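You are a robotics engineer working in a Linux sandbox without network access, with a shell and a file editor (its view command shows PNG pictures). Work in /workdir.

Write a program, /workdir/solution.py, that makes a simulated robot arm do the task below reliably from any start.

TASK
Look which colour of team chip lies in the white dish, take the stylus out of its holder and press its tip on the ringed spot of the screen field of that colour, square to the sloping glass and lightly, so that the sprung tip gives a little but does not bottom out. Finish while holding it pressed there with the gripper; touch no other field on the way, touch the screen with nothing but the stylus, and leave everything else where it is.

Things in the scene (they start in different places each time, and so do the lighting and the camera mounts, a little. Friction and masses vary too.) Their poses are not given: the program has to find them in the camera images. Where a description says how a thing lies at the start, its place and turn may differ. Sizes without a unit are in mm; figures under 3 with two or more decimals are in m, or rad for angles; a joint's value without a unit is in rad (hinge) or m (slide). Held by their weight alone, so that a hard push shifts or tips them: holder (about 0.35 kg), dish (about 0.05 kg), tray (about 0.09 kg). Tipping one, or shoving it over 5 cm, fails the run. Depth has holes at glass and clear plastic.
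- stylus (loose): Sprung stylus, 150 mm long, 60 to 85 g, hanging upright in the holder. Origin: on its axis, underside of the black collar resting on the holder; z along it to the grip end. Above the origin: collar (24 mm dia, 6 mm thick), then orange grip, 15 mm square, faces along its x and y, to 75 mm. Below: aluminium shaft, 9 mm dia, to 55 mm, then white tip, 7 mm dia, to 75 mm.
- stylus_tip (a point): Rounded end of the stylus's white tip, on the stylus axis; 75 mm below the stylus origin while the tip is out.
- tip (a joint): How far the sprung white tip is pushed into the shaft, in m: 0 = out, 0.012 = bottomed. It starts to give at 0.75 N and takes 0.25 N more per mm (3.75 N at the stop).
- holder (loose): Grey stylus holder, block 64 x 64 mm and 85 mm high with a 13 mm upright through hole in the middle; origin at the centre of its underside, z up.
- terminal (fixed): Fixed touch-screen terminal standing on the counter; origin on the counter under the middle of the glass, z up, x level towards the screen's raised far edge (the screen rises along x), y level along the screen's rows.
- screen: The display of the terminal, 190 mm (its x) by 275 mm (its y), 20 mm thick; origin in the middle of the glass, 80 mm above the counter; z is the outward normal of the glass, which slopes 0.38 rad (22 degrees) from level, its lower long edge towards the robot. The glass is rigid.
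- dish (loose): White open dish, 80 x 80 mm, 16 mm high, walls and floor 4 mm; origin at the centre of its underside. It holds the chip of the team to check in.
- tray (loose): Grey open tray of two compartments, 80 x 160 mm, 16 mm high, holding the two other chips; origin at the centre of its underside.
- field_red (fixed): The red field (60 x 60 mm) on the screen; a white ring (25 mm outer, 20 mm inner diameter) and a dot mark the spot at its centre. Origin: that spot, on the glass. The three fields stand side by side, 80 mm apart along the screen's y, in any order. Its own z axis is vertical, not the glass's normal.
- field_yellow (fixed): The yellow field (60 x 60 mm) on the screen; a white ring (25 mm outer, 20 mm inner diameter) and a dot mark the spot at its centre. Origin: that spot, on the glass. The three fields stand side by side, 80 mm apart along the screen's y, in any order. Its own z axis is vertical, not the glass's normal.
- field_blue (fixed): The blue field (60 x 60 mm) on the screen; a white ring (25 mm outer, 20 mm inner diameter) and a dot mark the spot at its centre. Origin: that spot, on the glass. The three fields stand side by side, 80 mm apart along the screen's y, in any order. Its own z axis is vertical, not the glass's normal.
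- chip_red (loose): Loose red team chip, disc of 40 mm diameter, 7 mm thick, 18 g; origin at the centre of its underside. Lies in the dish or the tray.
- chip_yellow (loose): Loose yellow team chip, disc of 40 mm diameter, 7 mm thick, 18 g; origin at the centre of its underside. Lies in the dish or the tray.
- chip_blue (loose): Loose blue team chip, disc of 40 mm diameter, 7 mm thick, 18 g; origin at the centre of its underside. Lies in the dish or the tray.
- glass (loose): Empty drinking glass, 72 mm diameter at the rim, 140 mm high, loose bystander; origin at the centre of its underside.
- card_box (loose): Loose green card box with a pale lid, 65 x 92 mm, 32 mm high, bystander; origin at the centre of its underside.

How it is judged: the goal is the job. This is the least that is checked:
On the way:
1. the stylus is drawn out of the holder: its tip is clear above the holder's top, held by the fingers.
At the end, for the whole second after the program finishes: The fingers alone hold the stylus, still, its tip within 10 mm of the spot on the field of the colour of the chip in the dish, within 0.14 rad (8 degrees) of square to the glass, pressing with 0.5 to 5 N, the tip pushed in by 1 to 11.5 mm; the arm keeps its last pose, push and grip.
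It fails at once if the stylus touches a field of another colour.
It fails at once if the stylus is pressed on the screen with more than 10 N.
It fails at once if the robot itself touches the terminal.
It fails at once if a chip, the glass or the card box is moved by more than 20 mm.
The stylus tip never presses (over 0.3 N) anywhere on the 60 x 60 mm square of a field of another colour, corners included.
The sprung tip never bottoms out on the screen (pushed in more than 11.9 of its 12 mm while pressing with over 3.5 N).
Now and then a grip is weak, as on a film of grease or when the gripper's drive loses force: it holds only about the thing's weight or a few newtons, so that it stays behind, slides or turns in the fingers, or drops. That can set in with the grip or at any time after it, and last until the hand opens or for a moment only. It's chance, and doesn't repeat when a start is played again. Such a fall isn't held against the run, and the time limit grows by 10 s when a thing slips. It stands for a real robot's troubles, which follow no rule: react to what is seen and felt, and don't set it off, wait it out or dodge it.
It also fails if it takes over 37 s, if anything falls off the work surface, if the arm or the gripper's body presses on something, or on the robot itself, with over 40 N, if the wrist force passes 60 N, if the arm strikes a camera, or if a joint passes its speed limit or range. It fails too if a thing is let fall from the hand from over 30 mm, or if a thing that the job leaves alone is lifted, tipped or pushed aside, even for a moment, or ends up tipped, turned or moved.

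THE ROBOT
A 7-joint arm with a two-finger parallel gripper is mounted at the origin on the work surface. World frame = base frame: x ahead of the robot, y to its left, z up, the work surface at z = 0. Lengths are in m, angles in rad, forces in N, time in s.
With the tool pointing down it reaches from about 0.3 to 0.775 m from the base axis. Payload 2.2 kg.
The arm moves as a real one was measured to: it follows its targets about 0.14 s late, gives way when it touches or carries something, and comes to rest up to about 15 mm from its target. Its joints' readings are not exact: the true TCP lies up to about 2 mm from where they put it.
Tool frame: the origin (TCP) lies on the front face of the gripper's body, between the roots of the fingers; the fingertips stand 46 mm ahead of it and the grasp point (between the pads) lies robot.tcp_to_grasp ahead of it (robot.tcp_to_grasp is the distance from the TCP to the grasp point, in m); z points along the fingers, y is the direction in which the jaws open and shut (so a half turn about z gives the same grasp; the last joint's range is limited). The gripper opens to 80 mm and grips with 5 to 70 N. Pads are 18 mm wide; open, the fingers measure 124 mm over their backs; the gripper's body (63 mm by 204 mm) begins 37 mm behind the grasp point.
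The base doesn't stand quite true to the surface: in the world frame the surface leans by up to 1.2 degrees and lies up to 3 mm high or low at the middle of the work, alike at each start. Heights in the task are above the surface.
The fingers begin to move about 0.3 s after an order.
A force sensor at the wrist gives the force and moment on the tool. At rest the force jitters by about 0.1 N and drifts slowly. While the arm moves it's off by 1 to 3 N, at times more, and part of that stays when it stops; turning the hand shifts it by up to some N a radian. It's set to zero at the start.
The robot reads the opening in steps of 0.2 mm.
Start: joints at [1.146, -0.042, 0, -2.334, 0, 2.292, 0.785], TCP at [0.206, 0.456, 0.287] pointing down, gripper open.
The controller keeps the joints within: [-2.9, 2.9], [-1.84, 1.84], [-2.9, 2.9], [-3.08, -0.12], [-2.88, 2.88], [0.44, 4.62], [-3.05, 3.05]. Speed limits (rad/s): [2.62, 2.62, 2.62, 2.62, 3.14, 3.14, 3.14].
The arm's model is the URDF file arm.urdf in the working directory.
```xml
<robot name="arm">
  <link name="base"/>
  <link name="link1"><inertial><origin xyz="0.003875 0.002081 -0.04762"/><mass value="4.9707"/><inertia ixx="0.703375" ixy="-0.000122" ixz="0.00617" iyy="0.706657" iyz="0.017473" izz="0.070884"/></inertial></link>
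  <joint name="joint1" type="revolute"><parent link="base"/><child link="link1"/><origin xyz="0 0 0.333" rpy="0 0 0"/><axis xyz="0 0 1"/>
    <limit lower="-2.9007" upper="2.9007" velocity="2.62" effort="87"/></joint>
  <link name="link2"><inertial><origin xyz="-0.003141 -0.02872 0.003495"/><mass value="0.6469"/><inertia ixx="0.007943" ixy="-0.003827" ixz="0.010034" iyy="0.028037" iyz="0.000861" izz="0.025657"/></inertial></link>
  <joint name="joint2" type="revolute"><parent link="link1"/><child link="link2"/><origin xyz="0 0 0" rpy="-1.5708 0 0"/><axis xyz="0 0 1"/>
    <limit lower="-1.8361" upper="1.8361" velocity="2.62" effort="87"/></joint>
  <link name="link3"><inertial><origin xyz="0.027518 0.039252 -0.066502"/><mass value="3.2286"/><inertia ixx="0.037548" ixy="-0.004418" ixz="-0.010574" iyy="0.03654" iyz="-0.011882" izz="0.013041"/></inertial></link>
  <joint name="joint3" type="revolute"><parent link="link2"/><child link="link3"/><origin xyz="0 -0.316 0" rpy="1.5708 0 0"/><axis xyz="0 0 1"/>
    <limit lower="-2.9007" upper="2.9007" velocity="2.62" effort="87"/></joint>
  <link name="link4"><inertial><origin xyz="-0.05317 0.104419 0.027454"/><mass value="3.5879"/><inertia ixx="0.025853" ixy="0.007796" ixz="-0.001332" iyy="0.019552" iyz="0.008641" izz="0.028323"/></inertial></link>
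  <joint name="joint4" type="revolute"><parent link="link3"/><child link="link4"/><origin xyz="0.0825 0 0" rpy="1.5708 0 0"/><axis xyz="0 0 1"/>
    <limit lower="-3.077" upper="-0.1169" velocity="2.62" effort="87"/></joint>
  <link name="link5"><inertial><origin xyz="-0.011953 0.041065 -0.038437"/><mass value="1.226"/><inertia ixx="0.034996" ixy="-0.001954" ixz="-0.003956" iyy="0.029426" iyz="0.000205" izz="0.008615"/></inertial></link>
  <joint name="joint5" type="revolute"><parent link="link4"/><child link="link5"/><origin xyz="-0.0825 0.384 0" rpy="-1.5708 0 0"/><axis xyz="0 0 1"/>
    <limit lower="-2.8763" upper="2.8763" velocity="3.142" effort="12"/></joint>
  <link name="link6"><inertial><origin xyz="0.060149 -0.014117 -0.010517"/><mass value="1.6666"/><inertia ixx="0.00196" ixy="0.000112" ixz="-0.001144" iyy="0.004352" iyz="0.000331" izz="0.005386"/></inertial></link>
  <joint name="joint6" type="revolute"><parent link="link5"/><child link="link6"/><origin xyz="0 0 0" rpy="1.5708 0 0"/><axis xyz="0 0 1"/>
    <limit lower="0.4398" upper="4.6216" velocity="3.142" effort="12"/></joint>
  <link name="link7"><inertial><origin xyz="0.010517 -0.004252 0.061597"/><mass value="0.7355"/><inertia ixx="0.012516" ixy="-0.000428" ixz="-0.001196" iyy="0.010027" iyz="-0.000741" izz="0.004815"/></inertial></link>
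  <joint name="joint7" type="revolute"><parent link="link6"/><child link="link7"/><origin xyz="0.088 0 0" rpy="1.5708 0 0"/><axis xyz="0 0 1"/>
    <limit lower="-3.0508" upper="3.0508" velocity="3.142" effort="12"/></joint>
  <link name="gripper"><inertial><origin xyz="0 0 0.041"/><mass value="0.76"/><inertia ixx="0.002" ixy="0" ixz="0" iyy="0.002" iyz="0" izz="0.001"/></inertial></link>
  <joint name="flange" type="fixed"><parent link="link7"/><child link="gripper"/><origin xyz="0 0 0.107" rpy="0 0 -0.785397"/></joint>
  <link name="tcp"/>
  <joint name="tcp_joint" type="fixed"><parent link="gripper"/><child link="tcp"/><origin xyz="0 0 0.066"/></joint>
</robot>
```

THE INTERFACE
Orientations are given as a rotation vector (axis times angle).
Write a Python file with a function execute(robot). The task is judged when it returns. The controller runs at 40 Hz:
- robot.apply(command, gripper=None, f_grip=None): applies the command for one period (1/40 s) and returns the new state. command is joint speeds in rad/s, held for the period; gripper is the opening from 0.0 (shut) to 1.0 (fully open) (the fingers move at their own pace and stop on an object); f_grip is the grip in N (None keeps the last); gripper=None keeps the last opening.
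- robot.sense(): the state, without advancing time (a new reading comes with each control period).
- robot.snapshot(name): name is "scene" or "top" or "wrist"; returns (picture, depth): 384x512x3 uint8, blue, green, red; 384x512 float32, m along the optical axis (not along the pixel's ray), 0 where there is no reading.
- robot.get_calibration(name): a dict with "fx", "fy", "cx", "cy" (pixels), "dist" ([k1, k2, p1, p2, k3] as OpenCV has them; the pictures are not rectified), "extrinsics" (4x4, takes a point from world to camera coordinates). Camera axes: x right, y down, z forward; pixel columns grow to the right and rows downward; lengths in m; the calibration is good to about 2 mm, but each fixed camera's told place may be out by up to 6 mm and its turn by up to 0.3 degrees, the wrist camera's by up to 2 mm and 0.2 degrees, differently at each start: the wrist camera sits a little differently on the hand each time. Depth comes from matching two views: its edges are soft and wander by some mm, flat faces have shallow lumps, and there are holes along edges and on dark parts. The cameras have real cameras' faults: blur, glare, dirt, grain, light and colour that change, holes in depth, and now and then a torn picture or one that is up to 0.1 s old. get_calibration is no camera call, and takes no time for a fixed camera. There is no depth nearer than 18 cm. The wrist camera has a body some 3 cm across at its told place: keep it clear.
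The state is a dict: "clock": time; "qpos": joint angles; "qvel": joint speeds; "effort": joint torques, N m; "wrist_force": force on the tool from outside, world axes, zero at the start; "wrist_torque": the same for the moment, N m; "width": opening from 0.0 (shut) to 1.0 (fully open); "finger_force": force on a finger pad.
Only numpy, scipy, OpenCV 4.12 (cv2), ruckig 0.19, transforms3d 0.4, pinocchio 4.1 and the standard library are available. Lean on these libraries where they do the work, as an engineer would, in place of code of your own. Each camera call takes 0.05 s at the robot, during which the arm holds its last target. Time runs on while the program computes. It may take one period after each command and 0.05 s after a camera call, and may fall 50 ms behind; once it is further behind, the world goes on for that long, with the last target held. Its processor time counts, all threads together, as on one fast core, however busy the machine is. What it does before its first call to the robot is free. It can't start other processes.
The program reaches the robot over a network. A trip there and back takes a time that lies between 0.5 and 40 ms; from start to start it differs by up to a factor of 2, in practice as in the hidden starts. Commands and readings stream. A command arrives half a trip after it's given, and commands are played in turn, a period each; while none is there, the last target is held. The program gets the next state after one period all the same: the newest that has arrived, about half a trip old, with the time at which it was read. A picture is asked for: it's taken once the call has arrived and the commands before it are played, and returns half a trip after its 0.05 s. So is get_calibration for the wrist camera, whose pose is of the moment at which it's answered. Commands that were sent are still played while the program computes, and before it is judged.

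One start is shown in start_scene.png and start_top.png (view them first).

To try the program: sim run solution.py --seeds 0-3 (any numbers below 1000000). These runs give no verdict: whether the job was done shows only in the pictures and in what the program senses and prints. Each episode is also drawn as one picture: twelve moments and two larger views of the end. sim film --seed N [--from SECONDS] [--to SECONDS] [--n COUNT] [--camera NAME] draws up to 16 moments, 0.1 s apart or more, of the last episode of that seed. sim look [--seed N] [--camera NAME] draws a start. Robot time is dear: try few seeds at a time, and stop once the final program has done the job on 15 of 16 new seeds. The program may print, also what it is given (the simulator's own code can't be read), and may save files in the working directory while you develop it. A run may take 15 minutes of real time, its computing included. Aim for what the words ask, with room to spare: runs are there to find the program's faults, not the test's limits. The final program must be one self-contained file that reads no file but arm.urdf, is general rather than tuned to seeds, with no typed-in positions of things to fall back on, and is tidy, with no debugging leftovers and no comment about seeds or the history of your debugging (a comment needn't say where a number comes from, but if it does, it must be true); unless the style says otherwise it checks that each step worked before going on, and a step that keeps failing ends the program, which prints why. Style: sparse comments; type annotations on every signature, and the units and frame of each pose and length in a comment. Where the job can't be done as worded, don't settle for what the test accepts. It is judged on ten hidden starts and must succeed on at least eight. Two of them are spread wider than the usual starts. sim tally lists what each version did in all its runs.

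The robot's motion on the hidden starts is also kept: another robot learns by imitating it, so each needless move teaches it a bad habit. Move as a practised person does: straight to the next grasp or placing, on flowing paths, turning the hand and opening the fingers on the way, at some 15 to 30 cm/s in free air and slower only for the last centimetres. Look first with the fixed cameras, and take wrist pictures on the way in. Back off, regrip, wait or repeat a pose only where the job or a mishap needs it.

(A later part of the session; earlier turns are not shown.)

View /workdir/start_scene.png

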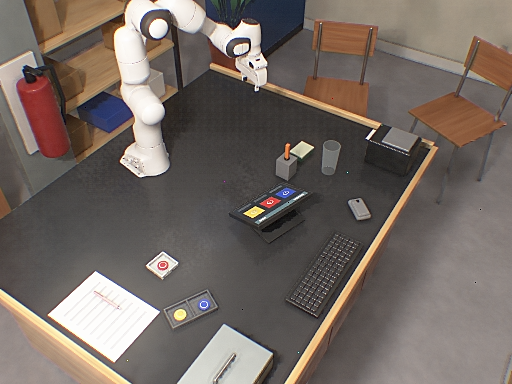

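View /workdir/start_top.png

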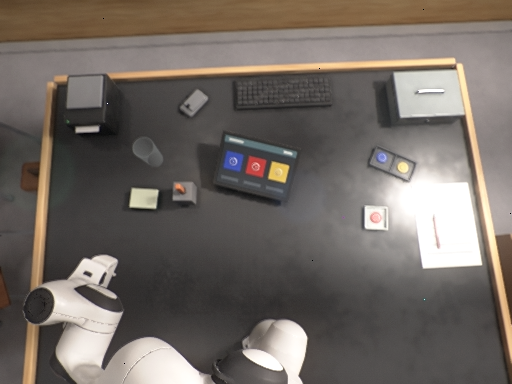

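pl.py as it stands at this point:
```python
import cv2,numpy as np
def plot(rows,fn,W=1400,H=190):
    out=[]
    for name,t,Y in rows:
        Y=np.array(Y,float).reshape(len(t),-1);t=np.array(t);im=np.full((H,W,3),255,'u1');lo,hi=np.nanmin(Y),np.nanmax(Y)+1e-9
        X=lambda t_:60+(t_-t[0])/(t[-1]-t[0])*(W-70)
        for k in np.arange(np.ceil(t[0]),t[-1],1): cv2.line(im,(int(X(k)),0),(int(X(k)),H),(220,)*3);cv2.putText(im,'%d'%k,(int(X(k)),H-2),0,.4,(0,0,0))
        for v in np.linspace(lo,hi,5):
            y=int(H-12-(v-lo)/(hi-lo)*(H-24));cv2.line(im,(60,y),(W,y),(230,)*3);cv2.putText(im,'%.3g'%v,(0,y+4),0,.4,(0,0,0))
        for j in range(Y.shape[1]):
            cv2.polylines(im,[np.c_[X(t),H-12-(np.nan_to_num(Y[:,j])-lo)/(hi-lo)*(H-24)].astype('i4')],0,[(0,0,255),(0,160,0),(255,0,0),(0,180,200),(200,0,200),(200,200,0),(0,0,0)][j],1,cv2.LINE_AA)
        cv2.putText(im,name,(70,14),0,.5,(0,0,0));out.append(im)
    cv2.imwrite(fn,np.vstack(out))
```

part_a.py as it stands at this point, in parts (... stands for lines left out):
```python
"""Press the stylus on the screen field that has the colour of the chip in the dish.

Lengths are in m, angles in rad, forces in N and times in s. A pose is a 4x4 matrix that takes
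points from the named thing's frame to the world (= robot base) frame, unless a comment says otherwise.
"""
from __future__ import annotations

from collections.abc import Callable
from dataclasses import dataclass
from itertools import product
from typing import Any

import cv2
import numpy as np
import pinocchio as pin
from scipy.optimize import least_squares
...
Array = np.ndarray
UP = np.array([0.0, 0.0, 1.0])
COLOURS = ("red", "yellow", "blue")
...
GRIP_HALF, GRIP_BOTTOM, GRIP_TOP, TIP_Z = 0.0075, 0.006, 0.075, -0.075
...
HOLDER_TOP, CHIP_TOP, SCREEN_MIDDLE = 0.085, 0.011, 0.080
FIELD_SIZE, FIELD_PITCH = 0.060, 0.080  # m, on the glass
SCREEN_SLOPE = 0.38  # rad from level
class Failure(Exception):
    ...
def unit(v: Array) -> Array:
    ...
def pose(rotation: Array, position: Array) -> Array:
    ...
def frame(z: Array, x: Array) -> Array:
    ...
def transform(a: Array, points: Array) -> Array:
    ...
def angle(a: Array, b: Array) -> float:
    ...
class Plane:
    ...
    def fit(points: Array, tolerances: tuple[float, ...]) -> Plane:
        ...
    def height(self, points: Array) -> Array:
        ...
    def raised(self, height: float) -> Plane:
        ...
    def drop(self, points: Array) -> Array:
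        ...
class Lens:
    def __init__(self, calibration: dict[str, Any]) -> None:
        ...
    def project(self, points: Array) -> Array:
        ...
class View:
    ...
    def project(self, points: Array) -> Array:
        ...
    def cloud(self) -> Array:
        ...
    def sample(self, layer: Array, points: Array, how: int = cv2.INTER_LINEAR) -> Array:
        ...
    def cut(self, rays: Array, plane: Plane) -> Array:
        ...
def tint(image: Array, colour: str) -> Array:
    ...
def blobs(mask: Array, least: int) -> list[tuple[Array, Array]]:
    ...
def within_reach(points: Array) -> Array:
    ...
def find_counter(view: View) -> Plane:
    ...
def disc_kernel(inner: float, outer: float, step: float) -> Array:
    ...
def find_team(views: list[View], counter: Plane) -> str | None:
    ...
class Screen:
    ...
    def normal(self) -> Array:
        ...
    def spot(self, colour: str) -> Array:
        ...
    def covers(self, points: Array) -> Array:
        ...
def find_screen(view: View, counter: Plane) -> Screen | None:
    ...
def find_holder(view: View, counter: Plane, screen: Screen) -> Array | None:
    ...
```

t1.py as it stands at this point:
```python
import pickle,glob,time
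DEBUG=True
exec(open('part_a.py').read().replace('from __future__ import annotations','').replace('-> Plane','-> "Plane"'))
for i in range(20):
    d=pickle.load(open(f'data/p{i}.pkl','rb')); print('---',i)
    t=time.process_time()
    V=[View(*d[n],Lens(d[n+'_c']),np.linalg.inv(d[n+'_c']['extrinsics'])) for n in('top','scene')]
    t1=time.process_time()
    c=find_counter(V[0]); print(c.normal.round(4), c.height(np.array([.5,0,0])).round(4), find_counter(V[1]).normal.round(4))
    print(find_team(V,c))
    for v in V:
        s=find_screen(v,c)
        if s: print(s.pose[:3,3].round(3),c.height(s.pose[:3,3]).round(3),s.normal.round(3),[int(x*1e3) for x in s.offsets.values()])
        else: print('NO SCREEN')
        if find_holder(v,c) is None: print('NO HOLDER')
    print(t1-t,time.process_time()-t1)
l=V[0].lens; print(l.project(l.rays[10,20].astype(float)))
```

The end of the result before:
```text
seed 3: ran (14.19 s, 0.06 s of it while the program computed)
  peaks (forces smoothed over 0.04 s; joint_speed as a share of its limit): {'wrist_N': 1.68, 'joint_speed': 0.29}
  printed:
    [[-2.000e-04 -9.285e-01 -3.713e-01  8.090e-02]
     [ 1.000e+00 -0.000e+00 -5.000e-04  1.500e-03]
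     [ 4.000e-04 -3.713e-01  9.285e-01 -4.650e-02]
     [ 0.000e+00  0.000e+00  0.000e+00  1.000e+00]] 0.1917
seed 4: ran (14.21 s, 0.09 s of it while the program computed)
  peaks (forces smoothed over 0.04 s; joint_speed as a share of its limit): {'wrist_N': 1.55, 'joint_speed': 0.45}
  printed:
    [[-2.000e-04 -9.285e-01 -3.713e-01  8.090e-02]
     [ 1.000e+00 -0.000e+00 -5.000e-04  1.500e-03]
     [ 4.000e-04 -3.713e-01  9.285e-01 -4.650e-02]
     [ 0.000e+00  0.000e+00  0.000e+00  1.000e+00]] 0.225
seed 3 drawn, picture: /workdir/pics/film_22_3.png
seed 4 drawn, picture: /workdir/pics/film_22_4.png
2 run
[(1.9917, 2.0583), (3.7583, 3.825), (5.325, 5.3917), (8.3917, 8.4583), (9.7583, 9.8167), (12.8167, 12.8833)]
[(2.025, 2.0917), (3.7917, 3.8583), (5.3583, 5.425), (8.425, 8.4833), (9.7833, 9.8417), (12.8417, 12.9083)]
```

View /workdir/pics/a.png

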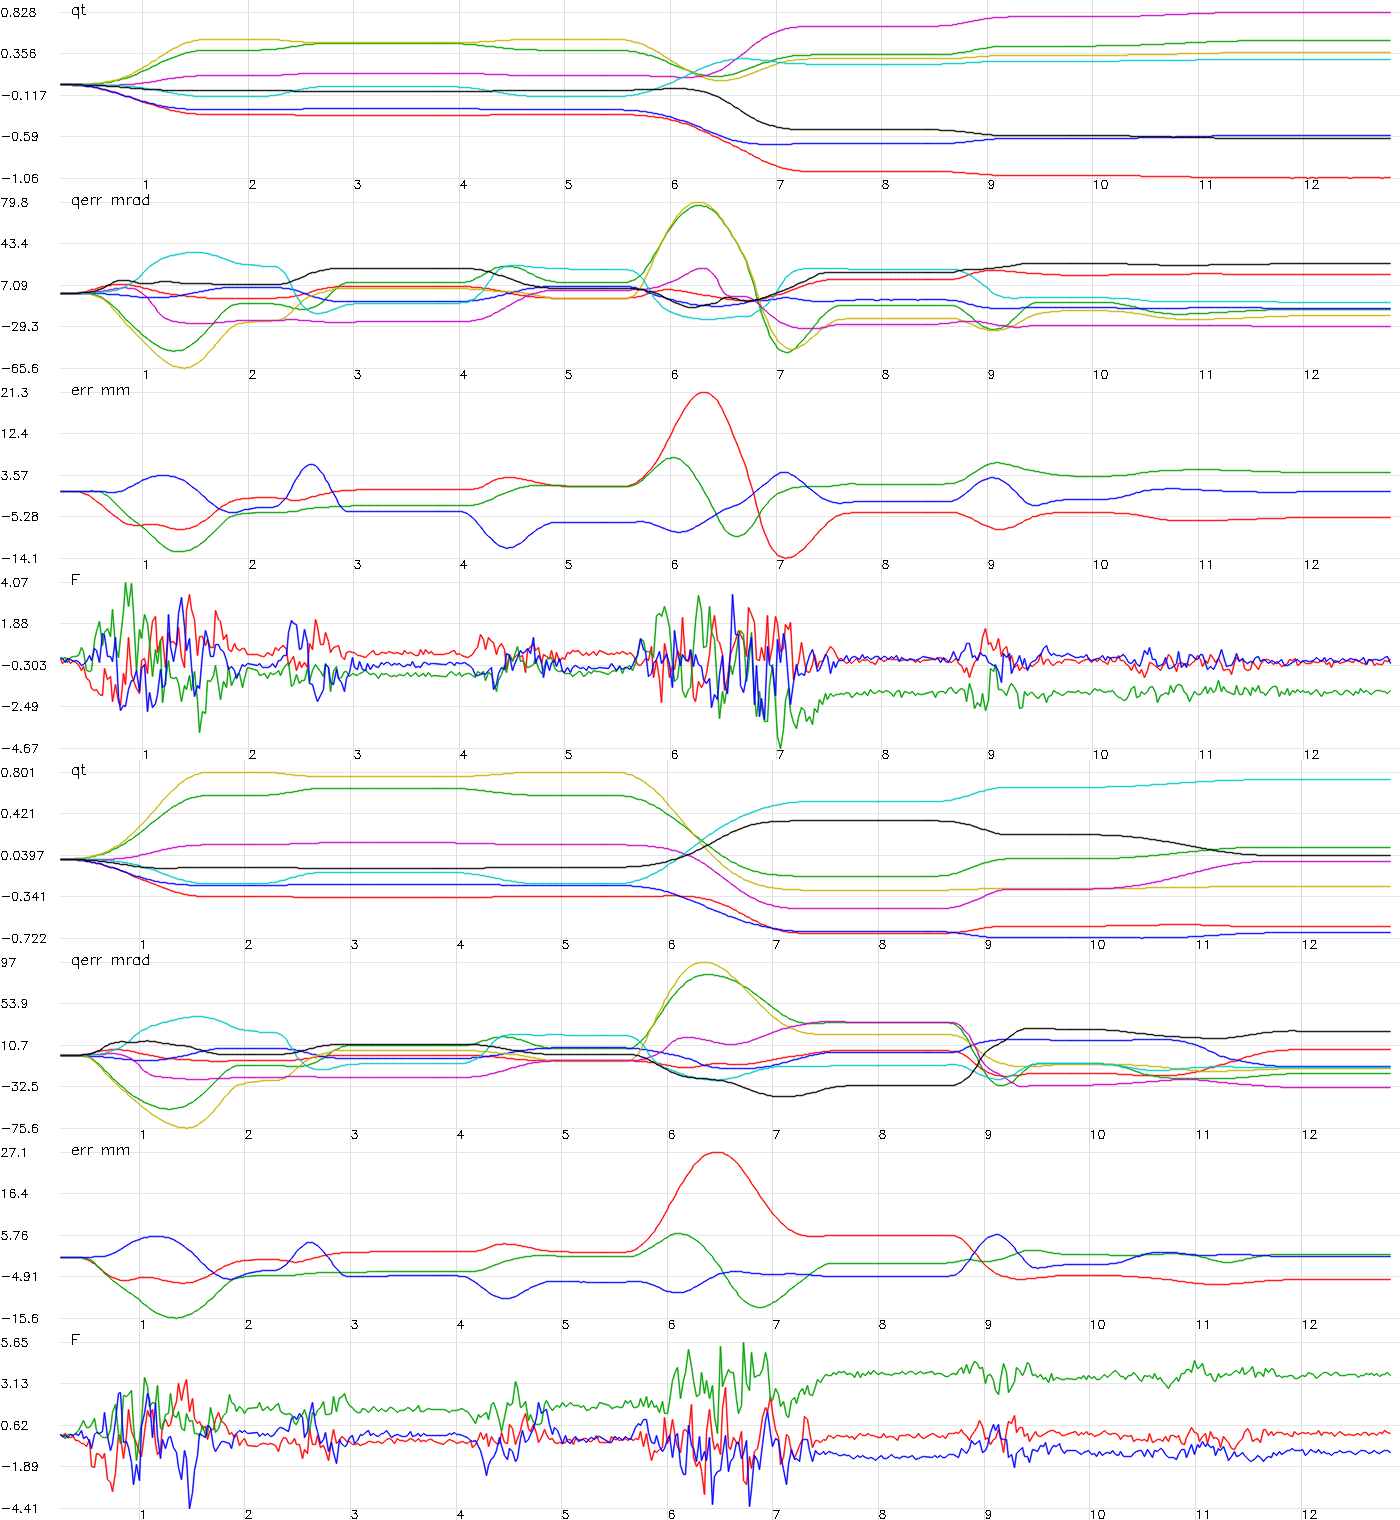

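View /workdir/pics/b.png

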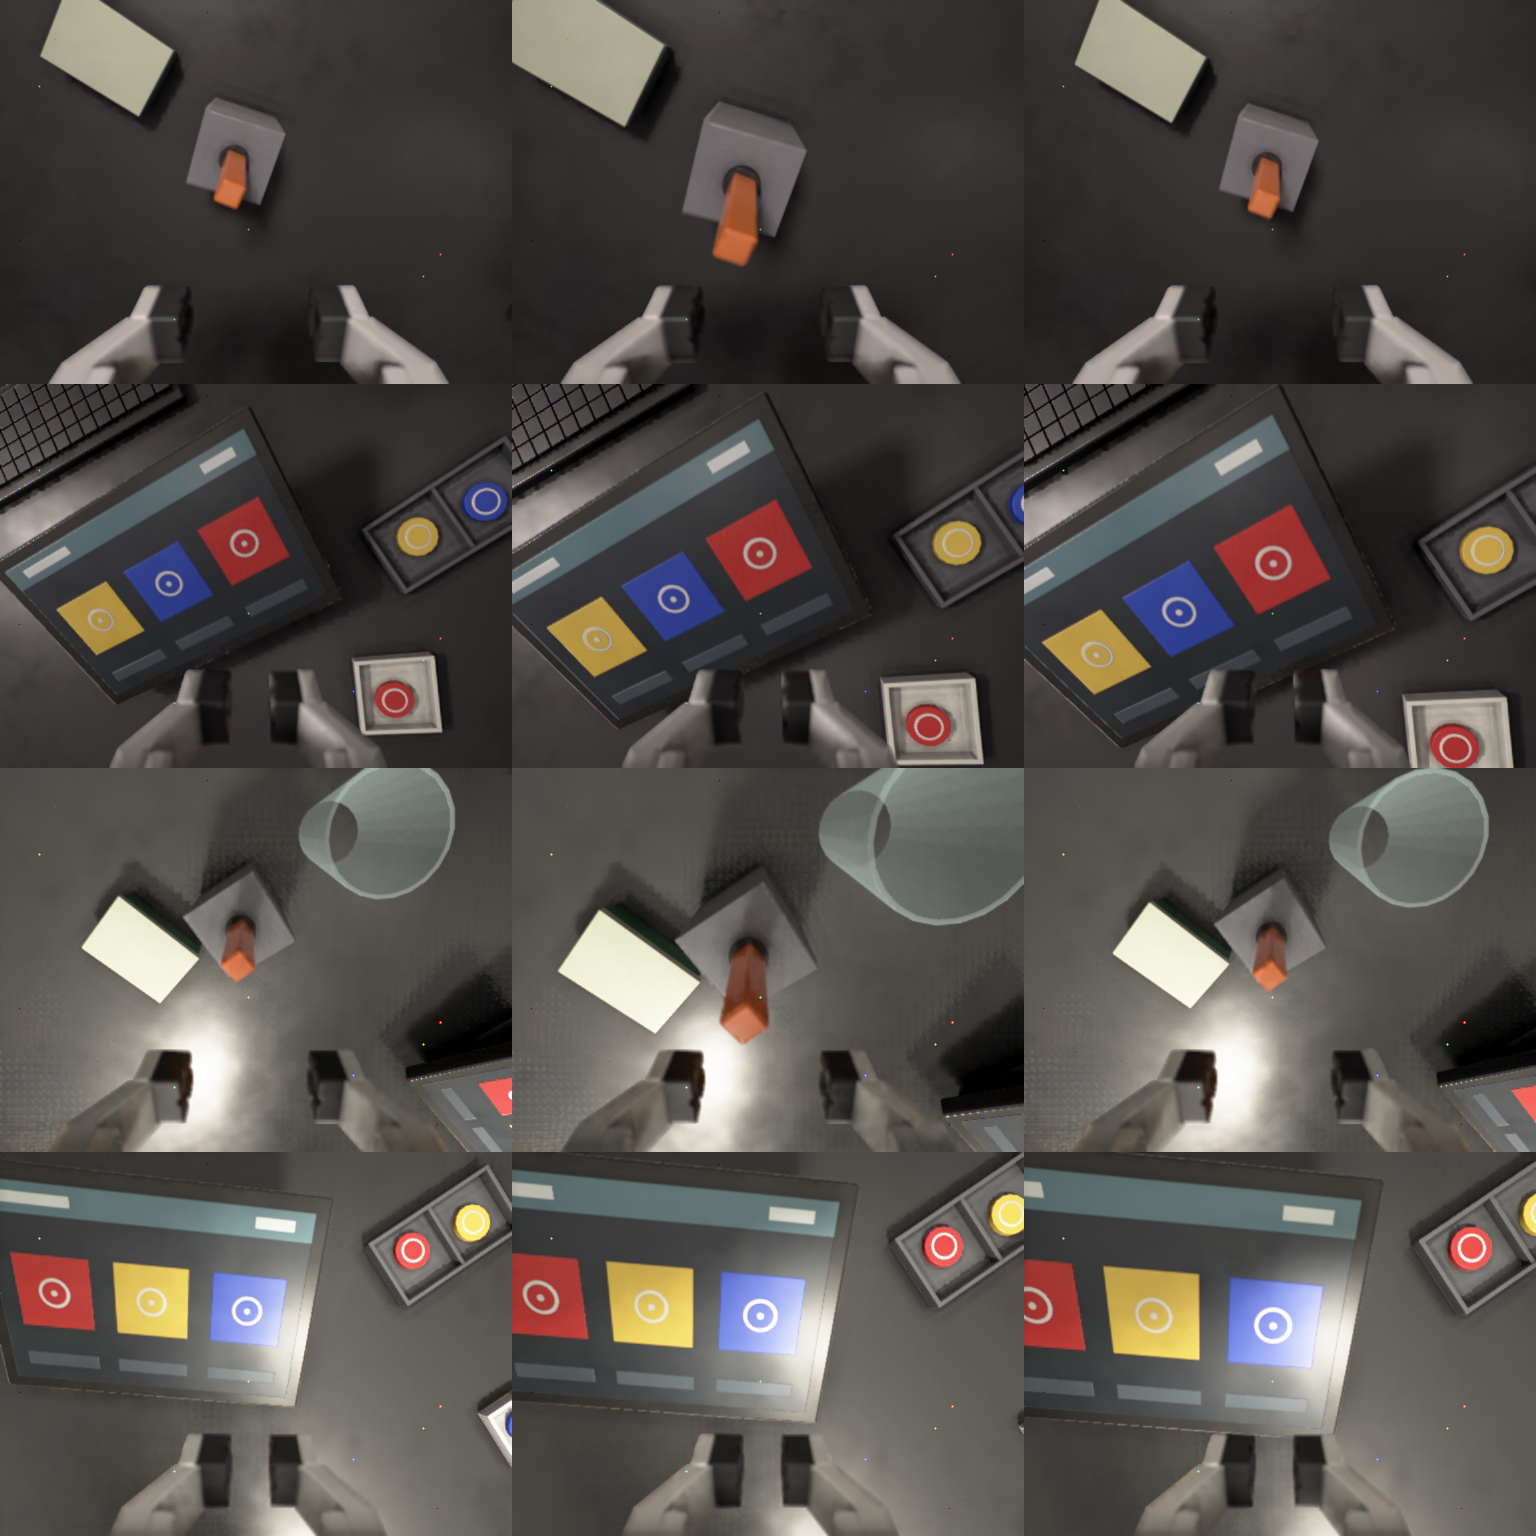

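```bash
cd /workdir; cat > idn.py <<'E'
import pickle,numpy as np,pinocchio as pin
from scipy.optimize import least_squares
from pl import plot
np.set_printoptions(precision=3,suppress=True,linewidth=150)
m=pin.buildModelFromUrdf('arm.urdf');dt=m.createData();fid=m.getFrameId('tcp')
S=[]
for k in(0,1):
    L=pickle.load(open(f'data/e{k}.pkl','rb'))['log'];g=lambda n:np.array([l[n] for l in L])
    t,q,qd,qt,ef=g('clock'),g('qpos'),g('qvel'),g('qt'),g('effort')
    J=np.array([pin.computeFrameJacobian(m,dt,x,fid,pin.LOCAL_WORLD_ALIGNED).copy() for x in q])
    G=np.array([pin.computeGeneralizedGravity(m,dt,x).copy() for x in q])
    M=np.array([pin.crba(m,dt,x).copy() for x in q])
    S.append((t,q,qd,qt,ef-G,J,M)); print(np.unique(np.diff(t).round(3),return_counts=True))
t,q,qd,qt,tau,J,M=S[0]
plot([('tau',t,tau),('qd',t,qd),('tau',S[1][0],S[1][4]),('qd',S[1][0],S[1][2])],'pics/a.png')
for dl in (0,1,2,3):
    A=[];b=[]
    for t,q,qd,qt,tau,J,M in S:
        for i in range(5,len(t)):
            e=qt[i-dl]-q[i];Jv,Jw=J[i][:3],J[i][3:]
            A.append(np.c_[np.diag(e),Jv.T@Jv@e,Jw.T@Jw@e,-np.diag(qd[i]),-Jv.T@Jv@qd[i],-Jw.T@Jw@qd[i],np.eye(7)]);b.append(tau[i])
    A=np.vstack(A);b=np.concatenate(b);x=np.linalg.lstsq(A,b,rcond=None)[0]
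    print(dl,x[:9],x[9:18],x[18:],(A@x-b).reshape(-1,7).std(0))
E
python3 idn.py
```

View /workdir/pics/a.png

```text
(array([0.025, 0.083, 0.092]), array([486,   1,   4]))
(array([0.025, 0.083, 0.092]), array([486,   2,   3]))
0 [ 45.411  36.08   39.135  13.444  31.886  27.242  13.856 272.585   3.423] [ 7.146  6.596  5.978  3.555  3.946  3.048  1.818 32.95   1.009] [ 0.114 -0.394  0.034  0.171  0.132  0.002 -0.015] [0.251 0.225 0.197 0.244 0.121 0.129 0.07 ]
1 [ 45.894  38.014  42.026  16.848  33.186  27.936  12.472 337.164   6.432] [ 6.207  6.677  5.176  4.258  3.337  2.32   1.278 34.103  1.153] [ 0.055 -0.245 -0.006  0.015  0.074 -0.053 -0.045] [0.22  0.115 0.197 0.152 0.079 0.125 0.047]
2 [ 45.184  40.348  44.028  19.242  33.942  27.155  10.869 393.063   9.192] [ 5.145  6.693  3.997  4.564  2.572  1.314  0.748 31.371  1.116] [-0.008 -0.118 -0.04  -0.109  0.024 -0.104 -0.076] [0.275 0.138 0.263 0.163 0.087 0.149 0.049]
3 [ 43.853  43.371  44.392  19.09   34.237  25.916   9.675 421.913  10.618] [ 4.088  6.548  2.561  4.208  1.72   0.34   0.317 24.032  0.875] [-0.06  -0.056 -0.057 -0.152 -0.006 -0.132 -0.099] [0.391 0.288 0.369 0.285 0.124 0.169 0.067]
```

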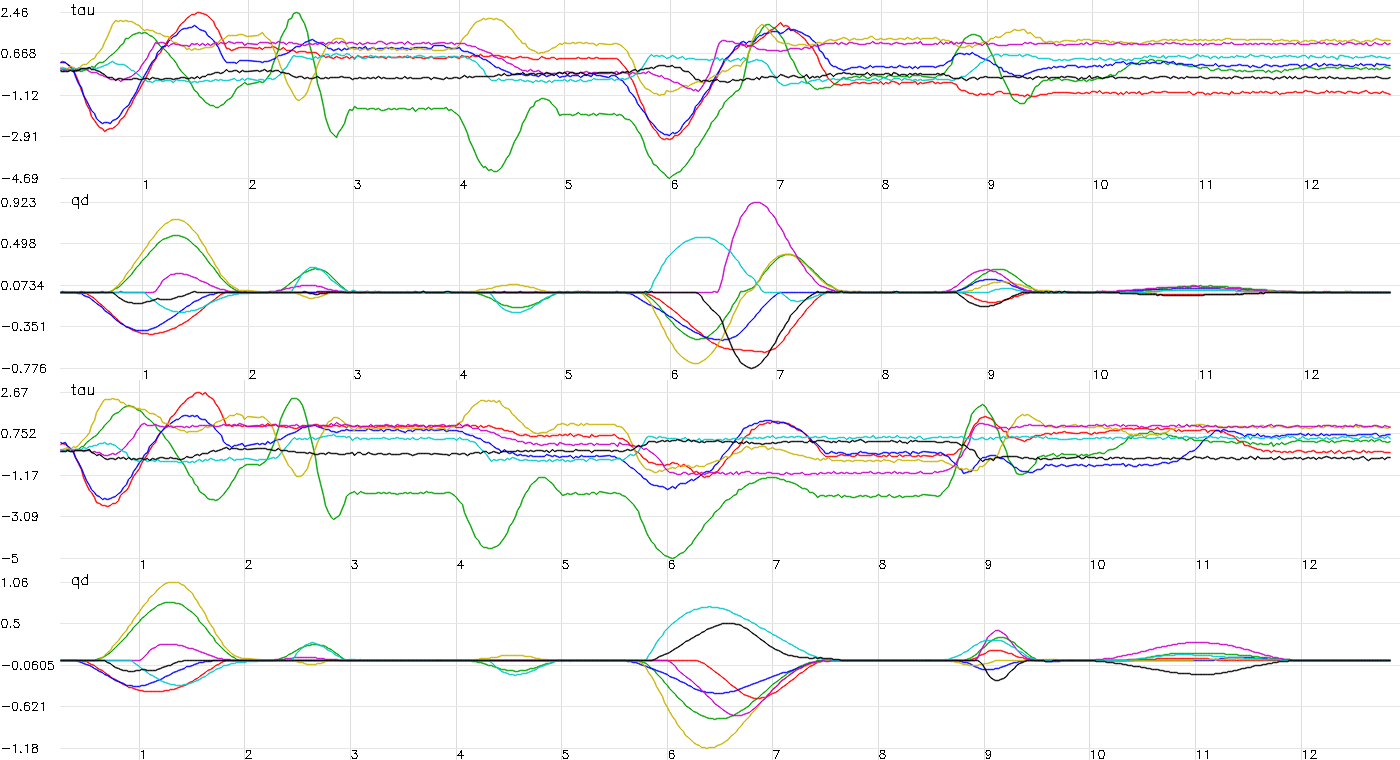

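```bash
cd /workdir; cat >> idn.py <<'E'
print('friction')
for j in range(7):
    A=[];b=[]
    for t,q,qd,qt,tau,J,M in S:
        qdd=np.gradient(qd,t,axis=0)
        for i in range(len(t)):
            if abs(qd[i,j])>.015:
                A.append([np.sign(qd[i,j]),qd[i,j],qdd[i,j],1]);b.append(tau[i,j]-(pin.rnea(m,dt,q[i],qd[i],qdd[i]).copy()-pin.computeGeneralizedGravity(m,dt,q[i]))[j])
    x=np.linalg.lstsq(np.array(A),b,rcond=None)[0];print(j,x,np.std(A@x-np.array(b)))
Kq=np.array([40,30,50,25,35,25,10.]);Dq=np.array([4,6,5,5,3,2,1.])
for dl in (1,1.5,2,2.5,3):
  for kx,kr in((400,15),(750,15),(400,10)):
    r=[]
    for t,q,qd,qt,tau,J,M in S:
        for i in range(5,len(t)):
            e=(qt[i-int(np.floor(dl))]+qt[i-int(np.ceil(dl))])/2-q[i]
            r.append(Kq*e-Dq*qd[i]+J[i].T@(np.repeat([kx,kr],3)*(J[i]@e)-np.repeat([37,2],3)*(J[i]@qd[i]))-tau[i])
    print(dl,kx,kr,np.std(r,0))
E
python3 idn.py | sed -n '/friction/,$p'
```

```text
friction
0 [ 0.789 -1.01  -0.018  0.165] 0.38038486549095335
1 [ 1.536 -0.115  0.383 -1.347] 0.18914239477883277
2 [ 0.39  -0.945  0.007 -0.027] 0.22332804941311604
3 [0.822 0.002 0.127 0.574] 0.16392796042454752
4 [ 1.093 -0.087  0.027  0.01 ] 0.036711096136871124
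5 [ 0.505 -0.05   0.051  0.04 ] 0.04016599367203099
6 [ 0.379  0.012  0.05  -0.014] 0.03807613694040193
1 400 15 [0.655 0.197 0.606 0.495 0.14  0.178 0.048]
1 750 15 [3.911 1.412 3.847 2.099 0.447 0.953 0.048]
1 400 10 [0.523 0.245 0.474 0.534 0.174 0.213 0.129]
1.5 400 15 [0.274 0.26  0.245 0.331 0.091 0.175 0.042]
1.5 750 15 [3.035 1.221 2.972 1.796 0.385 0.899 0.042]
1.5 400 10 [0.271 0.308 0.267 0.361 0.136 0.214 0.158]
2 400 15 [0.529 0.373 0.564 0.264 0.123 0.187 0.076]
2 750 15 [2.172 1.042 2.111 1.508 0.348 0.85  0.076]
2 400 10 [0.632 0.414 0.672 0.269 0.156 0.226 0.188]
2.5 400 15 [1.017 0.503 1.066 0.35  0.199 0.211 0.119]
2.5 750 15 [1.347 0.875 1.296 1.233 0.343 0.806 0.119]
2.5 400 10 [1.115 0.538 1.166 0.331 0.217 0.246 0.22 ]
3 400 15 [1.53  0.64  1.585 0.521 0.286 0.244 0.165]
3 750 15 [0.693 0.737 0.69  0.998 0.37  0.77  0.165]
3 400 10 [1.615 0.67  1.672 0.493 0.294 0.274 0.252]
```

```bash
cd /workdir; cat > part_arm.py <<'E'


PERIOD = 0.025  # s
OPENING = 0.080  # m, jaws fully open
JOINT_LOW = np.array([-2.9, -1.84, -2.9, -3.08, -2.88, 0.44, -3.05]) + 0.06
JOINT_HIGH = np.array([2.9, 1.84, 2.9, -0.12, 2.88, 4.62, 3.05]) - 0.06
# The arm's servo as identified from logged moves: joint and tool springs and dampers, joint friction (SI units).
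JOINT_SPRING, TOOL_SPRING = np.diag([40.0, 30, 50, 25, 35, 25, 10]), np.diag([400.0] * 3 + [15.0] * 3)
JOINT_DAMPER, TOOL_DAMPER = np.diag([4.0, 6, 5, 5, 3, 2, 1]), np.diag([37.0] * 3 + [2.0] * 3)
JOINT_FRICTION = np.array([0.5, 1.4, 0.4, 0.8, 1.0, 0.5, 0.35])
PAR = dict(ff=.8, v0=.015, ki=4., kp=.5, lag=3, a=.5, fd=1., fm=1.)


@dataclass
class Stroke:
    """A minimum-jerk change of the TCP pose. Strokes that overlap in time add up to one flowing path."""
    shift: Array  # m, world
    turn: Array  # rotation vector, world
    duration: float
    elapsed: float = 0.0

    def applied(self, tcp: Array) -> Array:
        u = min(self.elapsed / self.duration, 1.0)
        share = u ** 3 * (10 - 15 * u + 6 * u * u)
        return pose(pin.exp3(share * self.turn) @ tcp[:3, :3], tcp[:3, 3] + share * self.shift)


class Arm:
    """Follows strokes with the TCP, making up for the servo's lag and friction."""

    def __init__(self, robot: Any) -> None:
        self.model = pin.buildModelFromUrdf("arm.urdf")
        self.data, self.tcp_id = self.model.createData(), self.model.getFrameId("tcp")
        self.robot = robot
        self.state = robot.sense()
        self.target = np.array(self.state["qpos"], float)
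        self.planned = [self.target.copy()] * 6
        self.trim, self.lead = np.zeros(7), np.zeros(7)
        self.anchor = self.fk(self.target)  # TCP pose after the finished strokes, world
        self.goal = self.anchor.copy()  # TCP pose after all strokes, world
        self.strokes: list[Stroke] = []
        self.jaws: dict[str, float] = {}
        self.trimming = True

    def fk(self, q: Array) -> Array:
        pin.framesForwardKinematics(self.model, self.data, q)
        return self.data.oMf[self.tcp_id].homogeneous.copy()

    def jacobian(self, q: Array) -> Array:
        return pin.computeFrameJacobian(self.model, self.data, q, self.tcp_id, pin.LOCAL_WORLD_ALIGNED)

    def ik(self, tcp: Array, q: Array, rounds: int) -> Array:
        """Joint angles near q for a TCP pose (world); the arm's two roll joints are used sparingly."""
        ease = np.array([1.0, 1.0, 0.4, 1.0, 0.4, 1.0, 1.0])
        for _ in range(rounds):
            now, jac = self.fk(q), self.jacobian(q)
            error = np.r_[tcp[:3, 3] - now[:3, 3], pin.log3(tcp[:3, :3] @ now[:3, :3].T)]
            change = ease * (jac.T @ np.linalg.solve(jac * ease @ jac.T + 1e-4 * np.eye(6), error))
            q = np.clip(q + change / max(np.abs(change).max() / 0.4, 1.0), JOINT_LOW, JOINT_HIGH)
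        return q

    @property
    def tcp(self) -> Array:
        """Measured TCP pose, world."""
        return self.fk(self.state["qpos"])

    @property
    def width(self) -> float:
        """Measured opening, m."""
        return self.state["width"] * OPENING

    @property
    def remaining(self) -> float:
        return max((stroke.duration - stroke.elapsed for stroke in self.strokes), default=0.0)

    def path_point(self) -> Array:
        """TCP pose (world) that the strokes have reached."""
        tcp = self.anchor
        for stroke in self.strokes:
            tcp = stroke.applied(tcp)
        return tcp

    def head_for(self, goal: Array, speed: float = 0.17, least: float = 0.4) -> float:
        """Add a stroke to a TCP pose (world) at a mean speed (m/s), and return its duration."""
        shift, turn = goal[:3, 3] - self.goal[:3, 3], pin.log3(goal[:3, :3] @ self.goal[:3, :3].T)
        duration = max(np.linalg.norm(shift) / speed, np.linalg.norm(turn) / 0.8, least)
        self.strokes.append(Stroke(shift, turn, duration))
        self.goal = goal.copy()
        return duration

    def set_jaws(self, width: float, force: float) -> None:
        """Order an opening (m) and a grip force (N) with the next command."""
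        self.jaws = {"gripper": width / OPENING, "f_grip": force}

    def step(self) -> None:
        for stroke in self.strokes:
            stroke.elapsed += PERIOD
        while self.strokes and self.strokes[0].elapsed >= self.strokes[0].duration:
            self.anchor = self.strokes.pop(0).applied(self.anchor)
        before, last = self.planned[-2:]
        q = last + np.clip(self.ik(self.path_point(), last, 2) - last, -2.0 * PERIOD, 2.0 * PERIOD)
        self.planned = self.planned[1:] + [q]
        speed, acceleration, jac = (q - last) / PERIOD, (q - 2 * last + before) / PERIOD ** 2, self.jacobian(q)
        torque = (PAR['fd']*(JOINT_DAMPER + jac.T @ TOOL_DAMPER @ jac) @ speed + PAR['ff']*JOINT_FRICTION * np.tanh(speed / PAR['v0'])
                  + PAR['fm']*pin.crba(self.model, self.data, q) @ np.clip(acceleration, -4.0, 4.0))
        error = self.planned[-1 - PAR['lag']] - self.state["qpos"]
        if self.trimming:
            self.trim = np.clip(self.trim + PAR['ki'] * PERIOD * error, -0.06, 0.06)
        lead = np.linalg.solve(JOINT_SPRING + jac.T @ TOOL_SPRING @ jac, torque) + PAR['kp'] * error
        self.lead += PAR['a'] * (lead - self.lead)
        wanted = np.clip(q + self.lead + self.trim, JOINT_LOW - 0.04, JOINT_HIGH + 0.04)
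        command = np.clip((wanted - self.target) / PERIOD, -2.2, 2.2)
        self.target += command * PERIOD
        self.state = self.robot.apply(command, **self.jaws)
        self.jaws = {}

    def run(self, duration: float) -> None:
        for _ in range(round(duration / PERIOD)):
            self.step()
E
cat > fake.py <<'E'
import sys
DEBUG=False
exec((open('part_a.py').read()+open('part_arm.py').read()).replace('from __future__ import annotations','').replace('-> Plane','-> "Plane"'))
class Fake:
    def __init__(s,fs=1,dl=1):
        s.m=pin.buildModelFromUrdf('arm.urdf');s.d=s.m.createData();s.f=s.m.getFrameId('tcp')
        s.q=np.array([1.146,-.042,0,-2.334,0,2.292,.785]);s.v=np.zeros(7);s.t=s.q.copy();s.Q=[s.t.copy()]*dl;s.c=0
        s.fr=np.array([.55,1.5,.4,.82,1.08,.5,.38])*fs;s.b=np.array([.1,-1.3,0,.57,0,0,0]);s.prev=s.sense();s.cmd=[]
    def sense(s): return dict(qpos=s.q.copy(),qvel=s.v.copy(),clock=s.c)
    def apply(s,c,**k):
        s.cmd.append(c);s.t=s.t+c*.025;s.Q.append(s.t.copy());t=s.Q.pop(0)
        J=pin.computeFrameJacobian(s.m,s.d,s.q,s.f,pin.LOCAL_WORLD_ALIGNED);M=pin.crba(s.m,s.d,s.q)+np.diag([.2,.3,.1,.12,.04,.05,.05])
        K=JOINT_SPRING+J.T@TOOL_SPRING@J;D=JOINT_DAMPER+J.T@TOOL_DAMPER@J;h=.005
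        for _ in range(5):
            A=M+h*D;b=M@s.v+h*(K@(t-s.q)-s.b);v=s.v.copy()
            for it in range(6):
                for j in range(7):
                    r=b[j]-A[j]@v+A[j,j]*v[j];v[j]=np.sign(r)*max(abs(r)-h*s.fr[j],0)/A[j,j]
            s.v=v;s.q=s.q+h*v
        s.c+=.025;return s.sense()
def trial(fs,dl):
    r=Fake(fs,dl);a=Arm(r);L=[]
    def run(T):
        for _ in range(round(T/.025)):
            a.step();D=a.fk(a.planned[-1-PAR['lag']]);C=a.tcp;p=np.array([0,0,.12]);L.append(np.r_[transform(C,p)-transform(D,p),pin.log3(C[:3,:3]@D[:3,:3].T)]*1e3)
    R=frame(-UP,np.array([1,.5,0]));R2=frame(-UP,np.array([1,1.4,0]))
    run(a.head_for(pose(R,[.5,.3,.28]))*.8);run(a.head_for(pose(R2,[.505,.305,.22]),least=.9)*.9)
    run(a.head_for(pose(R2,[.505,.305,.17]),least=.8)+.2);i0=len(L);run(.4);i1=len(L)
    run(a.head_for(pose(R2,[.505,.305,.32]),least=1.4)*.55);i2=len(L);run(.1)
    n=np.array([-.37,0,.93]);R3=frame(-n,np.array([1,.3,0]));s=np.array([.58,-.1,.08])
    run(a.head_for(pose(R3,s+.18*n))+.1);i3=len(L);run(a.head_for(pose(R3,s+.155*n),least=1.5)+1.5)
    L=np.array(L);return L,np.array(r.cmd),[np.abs(L[i0,:3]).max(),np.abs(L[i1:i2,:2]-L[i1,:2]).max(),np.abs(L[i3:,:3]).max(),np.abs(L[-1,:3]).max(),np.abs(L[:,:3]).max()]
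if __name__=='__main__':
    P0=dict(PAR)
    for ch in [{},dict(ff=0),dict(ff=0,fd=0,fm=0,lag=5,kp=1,ki=8),dict(kp=1),dict(kp=1.5,ki=6),dict(kp=1,ki=8),dict(lag=2),dict(lag=2,kp=1,ki=6),dict(lag=1,kp=1,ki=6),dict(lag=2,kp=1,ki=6,v0=.005),dict(lag=2,kp=1,ki=6,v0=.04),dict(lag=2,kp=1,ki=6,fm=0),dict(lag=2,kp=2,ki=8)]:
        PAR.update(P0);PAR.update(ch);print(ch,*[np.round(trial(fs,dl)[2],1) for fs,dl in((1,1),(1.3,2),(.7,1))])
E
python3 fake.py
```

```text
{} [ 0.8  2.1  2.8  0.6 10.6] [ 2.2  2.3  1.6  0.6 10. ] [ 1.8  1.4  2.9  0.5 10.7]
{'ff': 0} [ 1.3  4.3  1.8  0.  10.2] [ 4.7  6.   2.6  0.2 10.5] [ 0.5  1.5  2.2  0.  10. ]
{'ff': 0, 'fd': 0, 'fm': 0, 'lag': 5, 'kp': 1, 'ki': 8} [ 5.4  3.5  4.1  0.5 12.4] [ 8.  13.9 24.6  7.1 24.6] [ 4.2  3.6  1.9  0.4 11.6]
{'kp': 1} [ 1.8  0.9  2.8  0.6 10.6] [ 2.4  2.5  2.1  0.1 10.4] [ 1.9  0.5  2.7  0.6 10.6]
{'kp': 1.5, 'ki': 6} [ 1.5  1.3  1.5  0.4 10.4] [  5.8  11.7 121.9 111.7 121.9] [ 1.2  1.2  1.6  0.2 10.2]
{'kp': 1, 'ki': 8} [2.4 1.8 3.3 0.2 9.9] [ 4.2  4.  10.   0.6 14.8] [1.7 2.4 2.4 0.1 9.9]
{'lag': 2} [1.8 2.5 1.8 0.3 9.5] [3.2 4.4 2.2 0.1 9.7] [2.  1.2 2.  0.4 9.6]
{'lag': 2, 'kp': 1, 'ki': 6} [1.5 2.2 2.7 0.  9.4] [ 3.2  3.2  2.8  0.3 11.1] [1.3 1.4 1.9 0.4 9.4]
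{'lag': 1, 'kp': 1, 'ki': 6} [1.3 2.6 2.3 0.2 8.9] [ 5.3  2.2  2.7  0.1 13.4] [1.7 1.6 1.7 0.2 8.7]
{'lag': 2, 'kp': 1, 'ki': 6, 'v0': 0.005} [1.7 2.8 2.  0.3 9.1] [ 3.2  3.1  2.8  0.1 10.7] [1.4 1.  1.4 0.2 9.1]
{'lag': 2, 'kp': 1, 'ki': 6, 'v0': 0.04} [ 1.2  2.4  2.7  0.3 10. ] [ 3.2  2.9  3.4  0.2 11.8] [1.8 0.9 2.7 0.3 9.6]
{'lag': 2, 'kp': 1, 'ki': 6, 'fm': 0} [ 6.5  3.1  1.9  0.4 11.9] [ 9.   6.2  4.4  0.7 16.1] [ 7.7  3.3  2.   0.3 11.2]
{'lag': 2, 'kp': 2, 'ki': 8} [ 1.7  4.3 53.2 27.1 53.2] [101.4 273.7 291.  279.6 362.9] [  3.8  14.8 150.4  98.  150.4]
```

```bash
cd /workdir; sed -i 's/ki=4., kp=.5/ki=4., kp=.8/' part_arm.py; cat > part_w.py <<'E'


GRIP_CORNERS = np.array(list(product((-GRIP_HALF, GRIP_HALF), (-GRIP_HALF, GRIP_HALF), (GRIP_BOTTOM, GRIP_TOP))))


def outside(pixels: Array, corners: Array) -> Array:
    """Signed distance of pixels from the convex hull of corners, in pixels."""
    hull = corners[cv2.convexHull(corners.astype(np.float32), returnPoints=False)[:, 0]]
    edges = np.roll(hull, -1, axis=0) - hull
    normals = edges[:, ::-1] * [1, -1] / np.linalg.norm(edges, axis=1, keepdims=True)
    return (pixels @ normals.T - (hull * normals).sum(axis=1)).max(axis=1)


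def grip_outline(view: View, near: Array, tolerance: float) -> Array | None:
    """Outline pixels of the orange patch closest to a point (m, world), within a tolerance (m) of it."""
    smooth = cv2.GaussianBlur(view.image, (3, 3), 0)
    hue, saturation, _ = cv2.split(cv2.cvtColor(smooth, cv2.COLOR_BGR2HSV))
    shade = tint(smooth, "orange")
    centre, scale = view.project(near), view.lens.focal[0] / np.linalg.norm(near - view.camera[:3, 3])
    patches = blobs((hue >= 3) & (hue <= 17) & (saturation > 70) & (shade > 18), int(0.4 * (0.015 * scale) ** 2))
    misses = [np.hypot(columns.mean() - centre[0], rows.mean() - centre[1]) for rows, columns in patches]
    if not patches or min(misses) > tolerance * scale:
        return None
    patch = patches[int(np.argmin(misses))]
    mask = np.zeros(shade.shape, np.uint8)
    mask[patch] = 1
    mask = cv2.dilate(mask, np.ones((5, 5))) & (shade > 0.45 * cv2.dilate(shade, np.ones((7, 7))))
    outline = max(cv2.findContours(mask, cv2.RETR_EXTERNAL, cv2.CHAIN_APPROX_NONE)[0], key=len)
    return outline[:, 0].astype(float)


def refine_holder(view: View, top: Array, up: Array) -> Array:
    """The point top (m, world) moved up or down onto the holder's top face as seen in depth."""
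    offsets = view.cloud()[::2, ::2].reshape(-1, 3) - top
    rise = offsets @ up
    radius = np.linalg.norm(offsets - rise[:, None] * up, axis=1)
    face = rise[(radius > 0.014) & (radius < 0.028) & (np.abs(rise) < 0.020)]
    return top + np.median(face) * up if len(face) > 30 else top


def find_standing_stylus(view: View, top: Array, up: Array) -> Array | None:
    """Pose (world) of the stylus that hangs in the holder, whose top is near the point top (m, world)."""
    outline = grip_outline(view, top + 0.045 * up, 0.035)
    if outline is None:
        return None
    level = frame(up, np.array([1.0, 0.0, 0.0]))
    top = refine_holder(view, top, up)

    def placed(p: Array) -> Array:
        return pose(level @ pin.exp3(p[2] * UP), top + level[:, :2] @ p[:2])

    def misfit(p: Array) -> Array:
        return outside(outline, view.project(transform(placed(p), GRIP_CORNERS))) - p[3]

    settings = dict(x_scale=[0.001, 0.001, 0.1, 1.0], loss="soft_l1", max_nfev=15, ftol=1e-3)
    rough = least_squares(lambda p: np.r_[misfit(p), 30 * p[3]], np.zeros(4), **settings).x
    fit = min((least_squares(misfit, rough + [0, 0, turn, 0], **settings) for turn in (0.0, 0.5, 1.0)),
              key=lambda result: result.cost)
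    if DEBUG: print('standing',fit.x.round(4),np.abs(fit.fun).mean().round(2),placed(fit.x)[:3,3].round(4))
    return placed(fit.x) if np.abs(fit.fun).mean() < 1.2 and abs(fit.x[3]) < 2.5 else None


def refine_screen(view: View, screen: Screen, team: str) -> Screen | None:
    """The screen moved onto the glass seen in depth, and along it onto the rings seen in the picture."""
    points = view.cloud()[::3, ::3].reshape(-1, 3)
    local = (points - screen.pose[:3, 3]) @ screen.pose[:3, :3]
    points = points[(np.abs(local) < [0.070, 0.115, 0.025]).all(axis=1)]
    if len(points) < 300:
        return None
    glass = Plane.fit(points, (0.006, 0.003, 0.003))
    if angle(glass.normal, screen.normal) > 0.08:
        return None
    rotation, middle = frame(glass.normal, screen.pose[:3, 0]), glass.drop(screen.pose[:3, 3])
    step, reach, half = 0.001, 26, 17  # m; search range and template size in steps
    across = np.dstack(np.mgrid[-reach - half:reach + half + 1, -reach - half:reach + half + 1]) * step
    radius = np.linalg.norm(across[reach:-reach, reach:-reach], axis=2)
    ring = cv2.GaussianBlur((np.abs(radius - 0.01125) < 0.00125).astype(np.float32), (5, 5), 0)
    pale = view.image.min(axis=2).astype(np.float32)
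    matches = {}
    for colour, offset in screen.offsets.items():
        patch = view.sample(pale, middle + (across + [0.0, offset]) @ rotation[:, :2].T)
        matches[colour] = np.maximum(cv2.matchTemplate(patch, ring, cv2.TM_CCOEFF_NORMED), 0)
    score = sum(match ** 2 * (2.0 if colour == team else 1.0) for colour, match in matches.items())
    index = np.unravel_index(np.argmax(score), score.shape)
    if DEBUG: print('rings',[round(float(m[index]),2) for m in matches.values()],np.array(index)-reach,'tilt',round(angle(glass.normal, screen.normal),3),'dz',round(glass.height(screen.pose[:3,3]),4))
    if max(match[index] for match in matches.values()) < 0.5:
        return None
    return Screen(pose(rotation, middle + rotation[:, :2] @ (np.array(index) - reach) * step), screen.offsets)
E
cat > t2.py <<'E'
import pickle,time
DEBUG=True
exec((open('part_a.py').read()+open('part_arm.py').read()+open('part_w.py').read()).replace('from __future__ import annotations','').replace('-> Plane','-> "Plane"'))
for k,offs,team in((0,dict(red=-.08,blue=0,yellow=.08),'red'),(1,dict(red=.08,yellow=0,blue=-.08),'blue')):
    d=pickle.load(open(f'data/e{k}.pkl','rb'));l=Lens(d['cw']);print(d['h'],d['spot'])
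    for i,p in enumerate(d['pics']):
        v=View(*p[0],l,p[1]);t=time.process_time()
        if i<3:
            c=find_counter(v);find_standing_stylus(v,d['h'],c.normal);print(c.normal.round(4),c.height(refine_holder(v,d['h'],c.normal)))
        else:
            R=frame(d['n'],UP);s=refine_screen(v,Screen(pose(R,d['spot']-offs[team]*R[:,1]),offs),team);print(s.spot(team).round(4),s.normal.round(3))
        print('  t',round(time.process_time()-t,3))
E
python3 t2.py
```

```text
[0.54724754 0.33007181 0.08764782] [ 0.64456705 -0.28847741  0.08813561]
standing [ 0.0024  0.0111  1.7458 -0.8333] 0.42 [0.5497 0.3412 0.0879]
[-0.0078 -0.0016  1.    ] 0.08517630504792585
  t 0.06
standing [ 0.0025  0.0111  0.1181 -1.1639] 0.42 [0.5497 0.3412 0.0877]
[-0.0076 -0.0018  1.    ] 0.08513852734140974
  t 0.046
standing [ 0.0023  0.0111  0.1612 -0.9793] 0.43 [0.5496 0.3412 0.0877]
[-0.0076 -0.0016  1.    ] 0.08519572549586692
  t 0.046
rings [0.92, 0.83, 0.57] [-2  4] tilt 0.009 dz 0.002
[ 0.6436 -0.2845  0.0849] [-0.381 -0.02   0.924]
  t 0.013
rings [0.8, 0.91, 0.77] [-3  4] tilt 0.009 dz 0.002
[ 0.6427 -0.2845  0.0845] [-0.381 -0.021  0.924]
  t 0.013
rings [0.8, 0.91, 0.76] [-3  4] tilt 0.009 dz 0.0019
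[ 0.6427 -0.2845  0.0846] [-0.38  -0.021  0.925]
  t 0.012
[0.57354686 0.39824859 0.07968685] [ 0.55453301 -0.09299386  0.07681085]
standing [ 0.0048  0.0069  1.2932 -1.1295] 0.65 [0.5783 0.4051 0.0858]
[-0.0077 -0.0017  1.    ] 0.08527492393913318
  t 0.046
standing [ 0.005   0.0066  1.2767 -1.5054] 0.48 [0.5785 0.4049 0.0855]
[-0.0075 -0.0017  1.    ] 0.08524907463108862
  t 0.043
standing [ 0.0047  0.0067 -0.3059 -1.1204] 0.6 [0.5782 0.405  0.0854]
[-0.0075 -0.0017  1.    ] 0.08528656208023971
  t 0.051
rings [0.86, 0.9, 0.78] [4 3] tilt 0.006 dz -0.0032
[ 0.5579 -0.0908  0.0809] [-0.368  0.092  0.925]
  t 0.014
rings [0.85, 0.89, 0.75] [4 3] tilt 0.006 dz -0.0032
[ 0.5579 -0.0908  0.0809] [-0.368  0.092  0.925]
  t 0.013
rings [0.49, 0.88, 0.72] [4 3] tilt 0.006 dz -0.0032
[ 0.5579 -0.0908  0.0808] [-0.368  0.092  0.925]
  t 0.012
```

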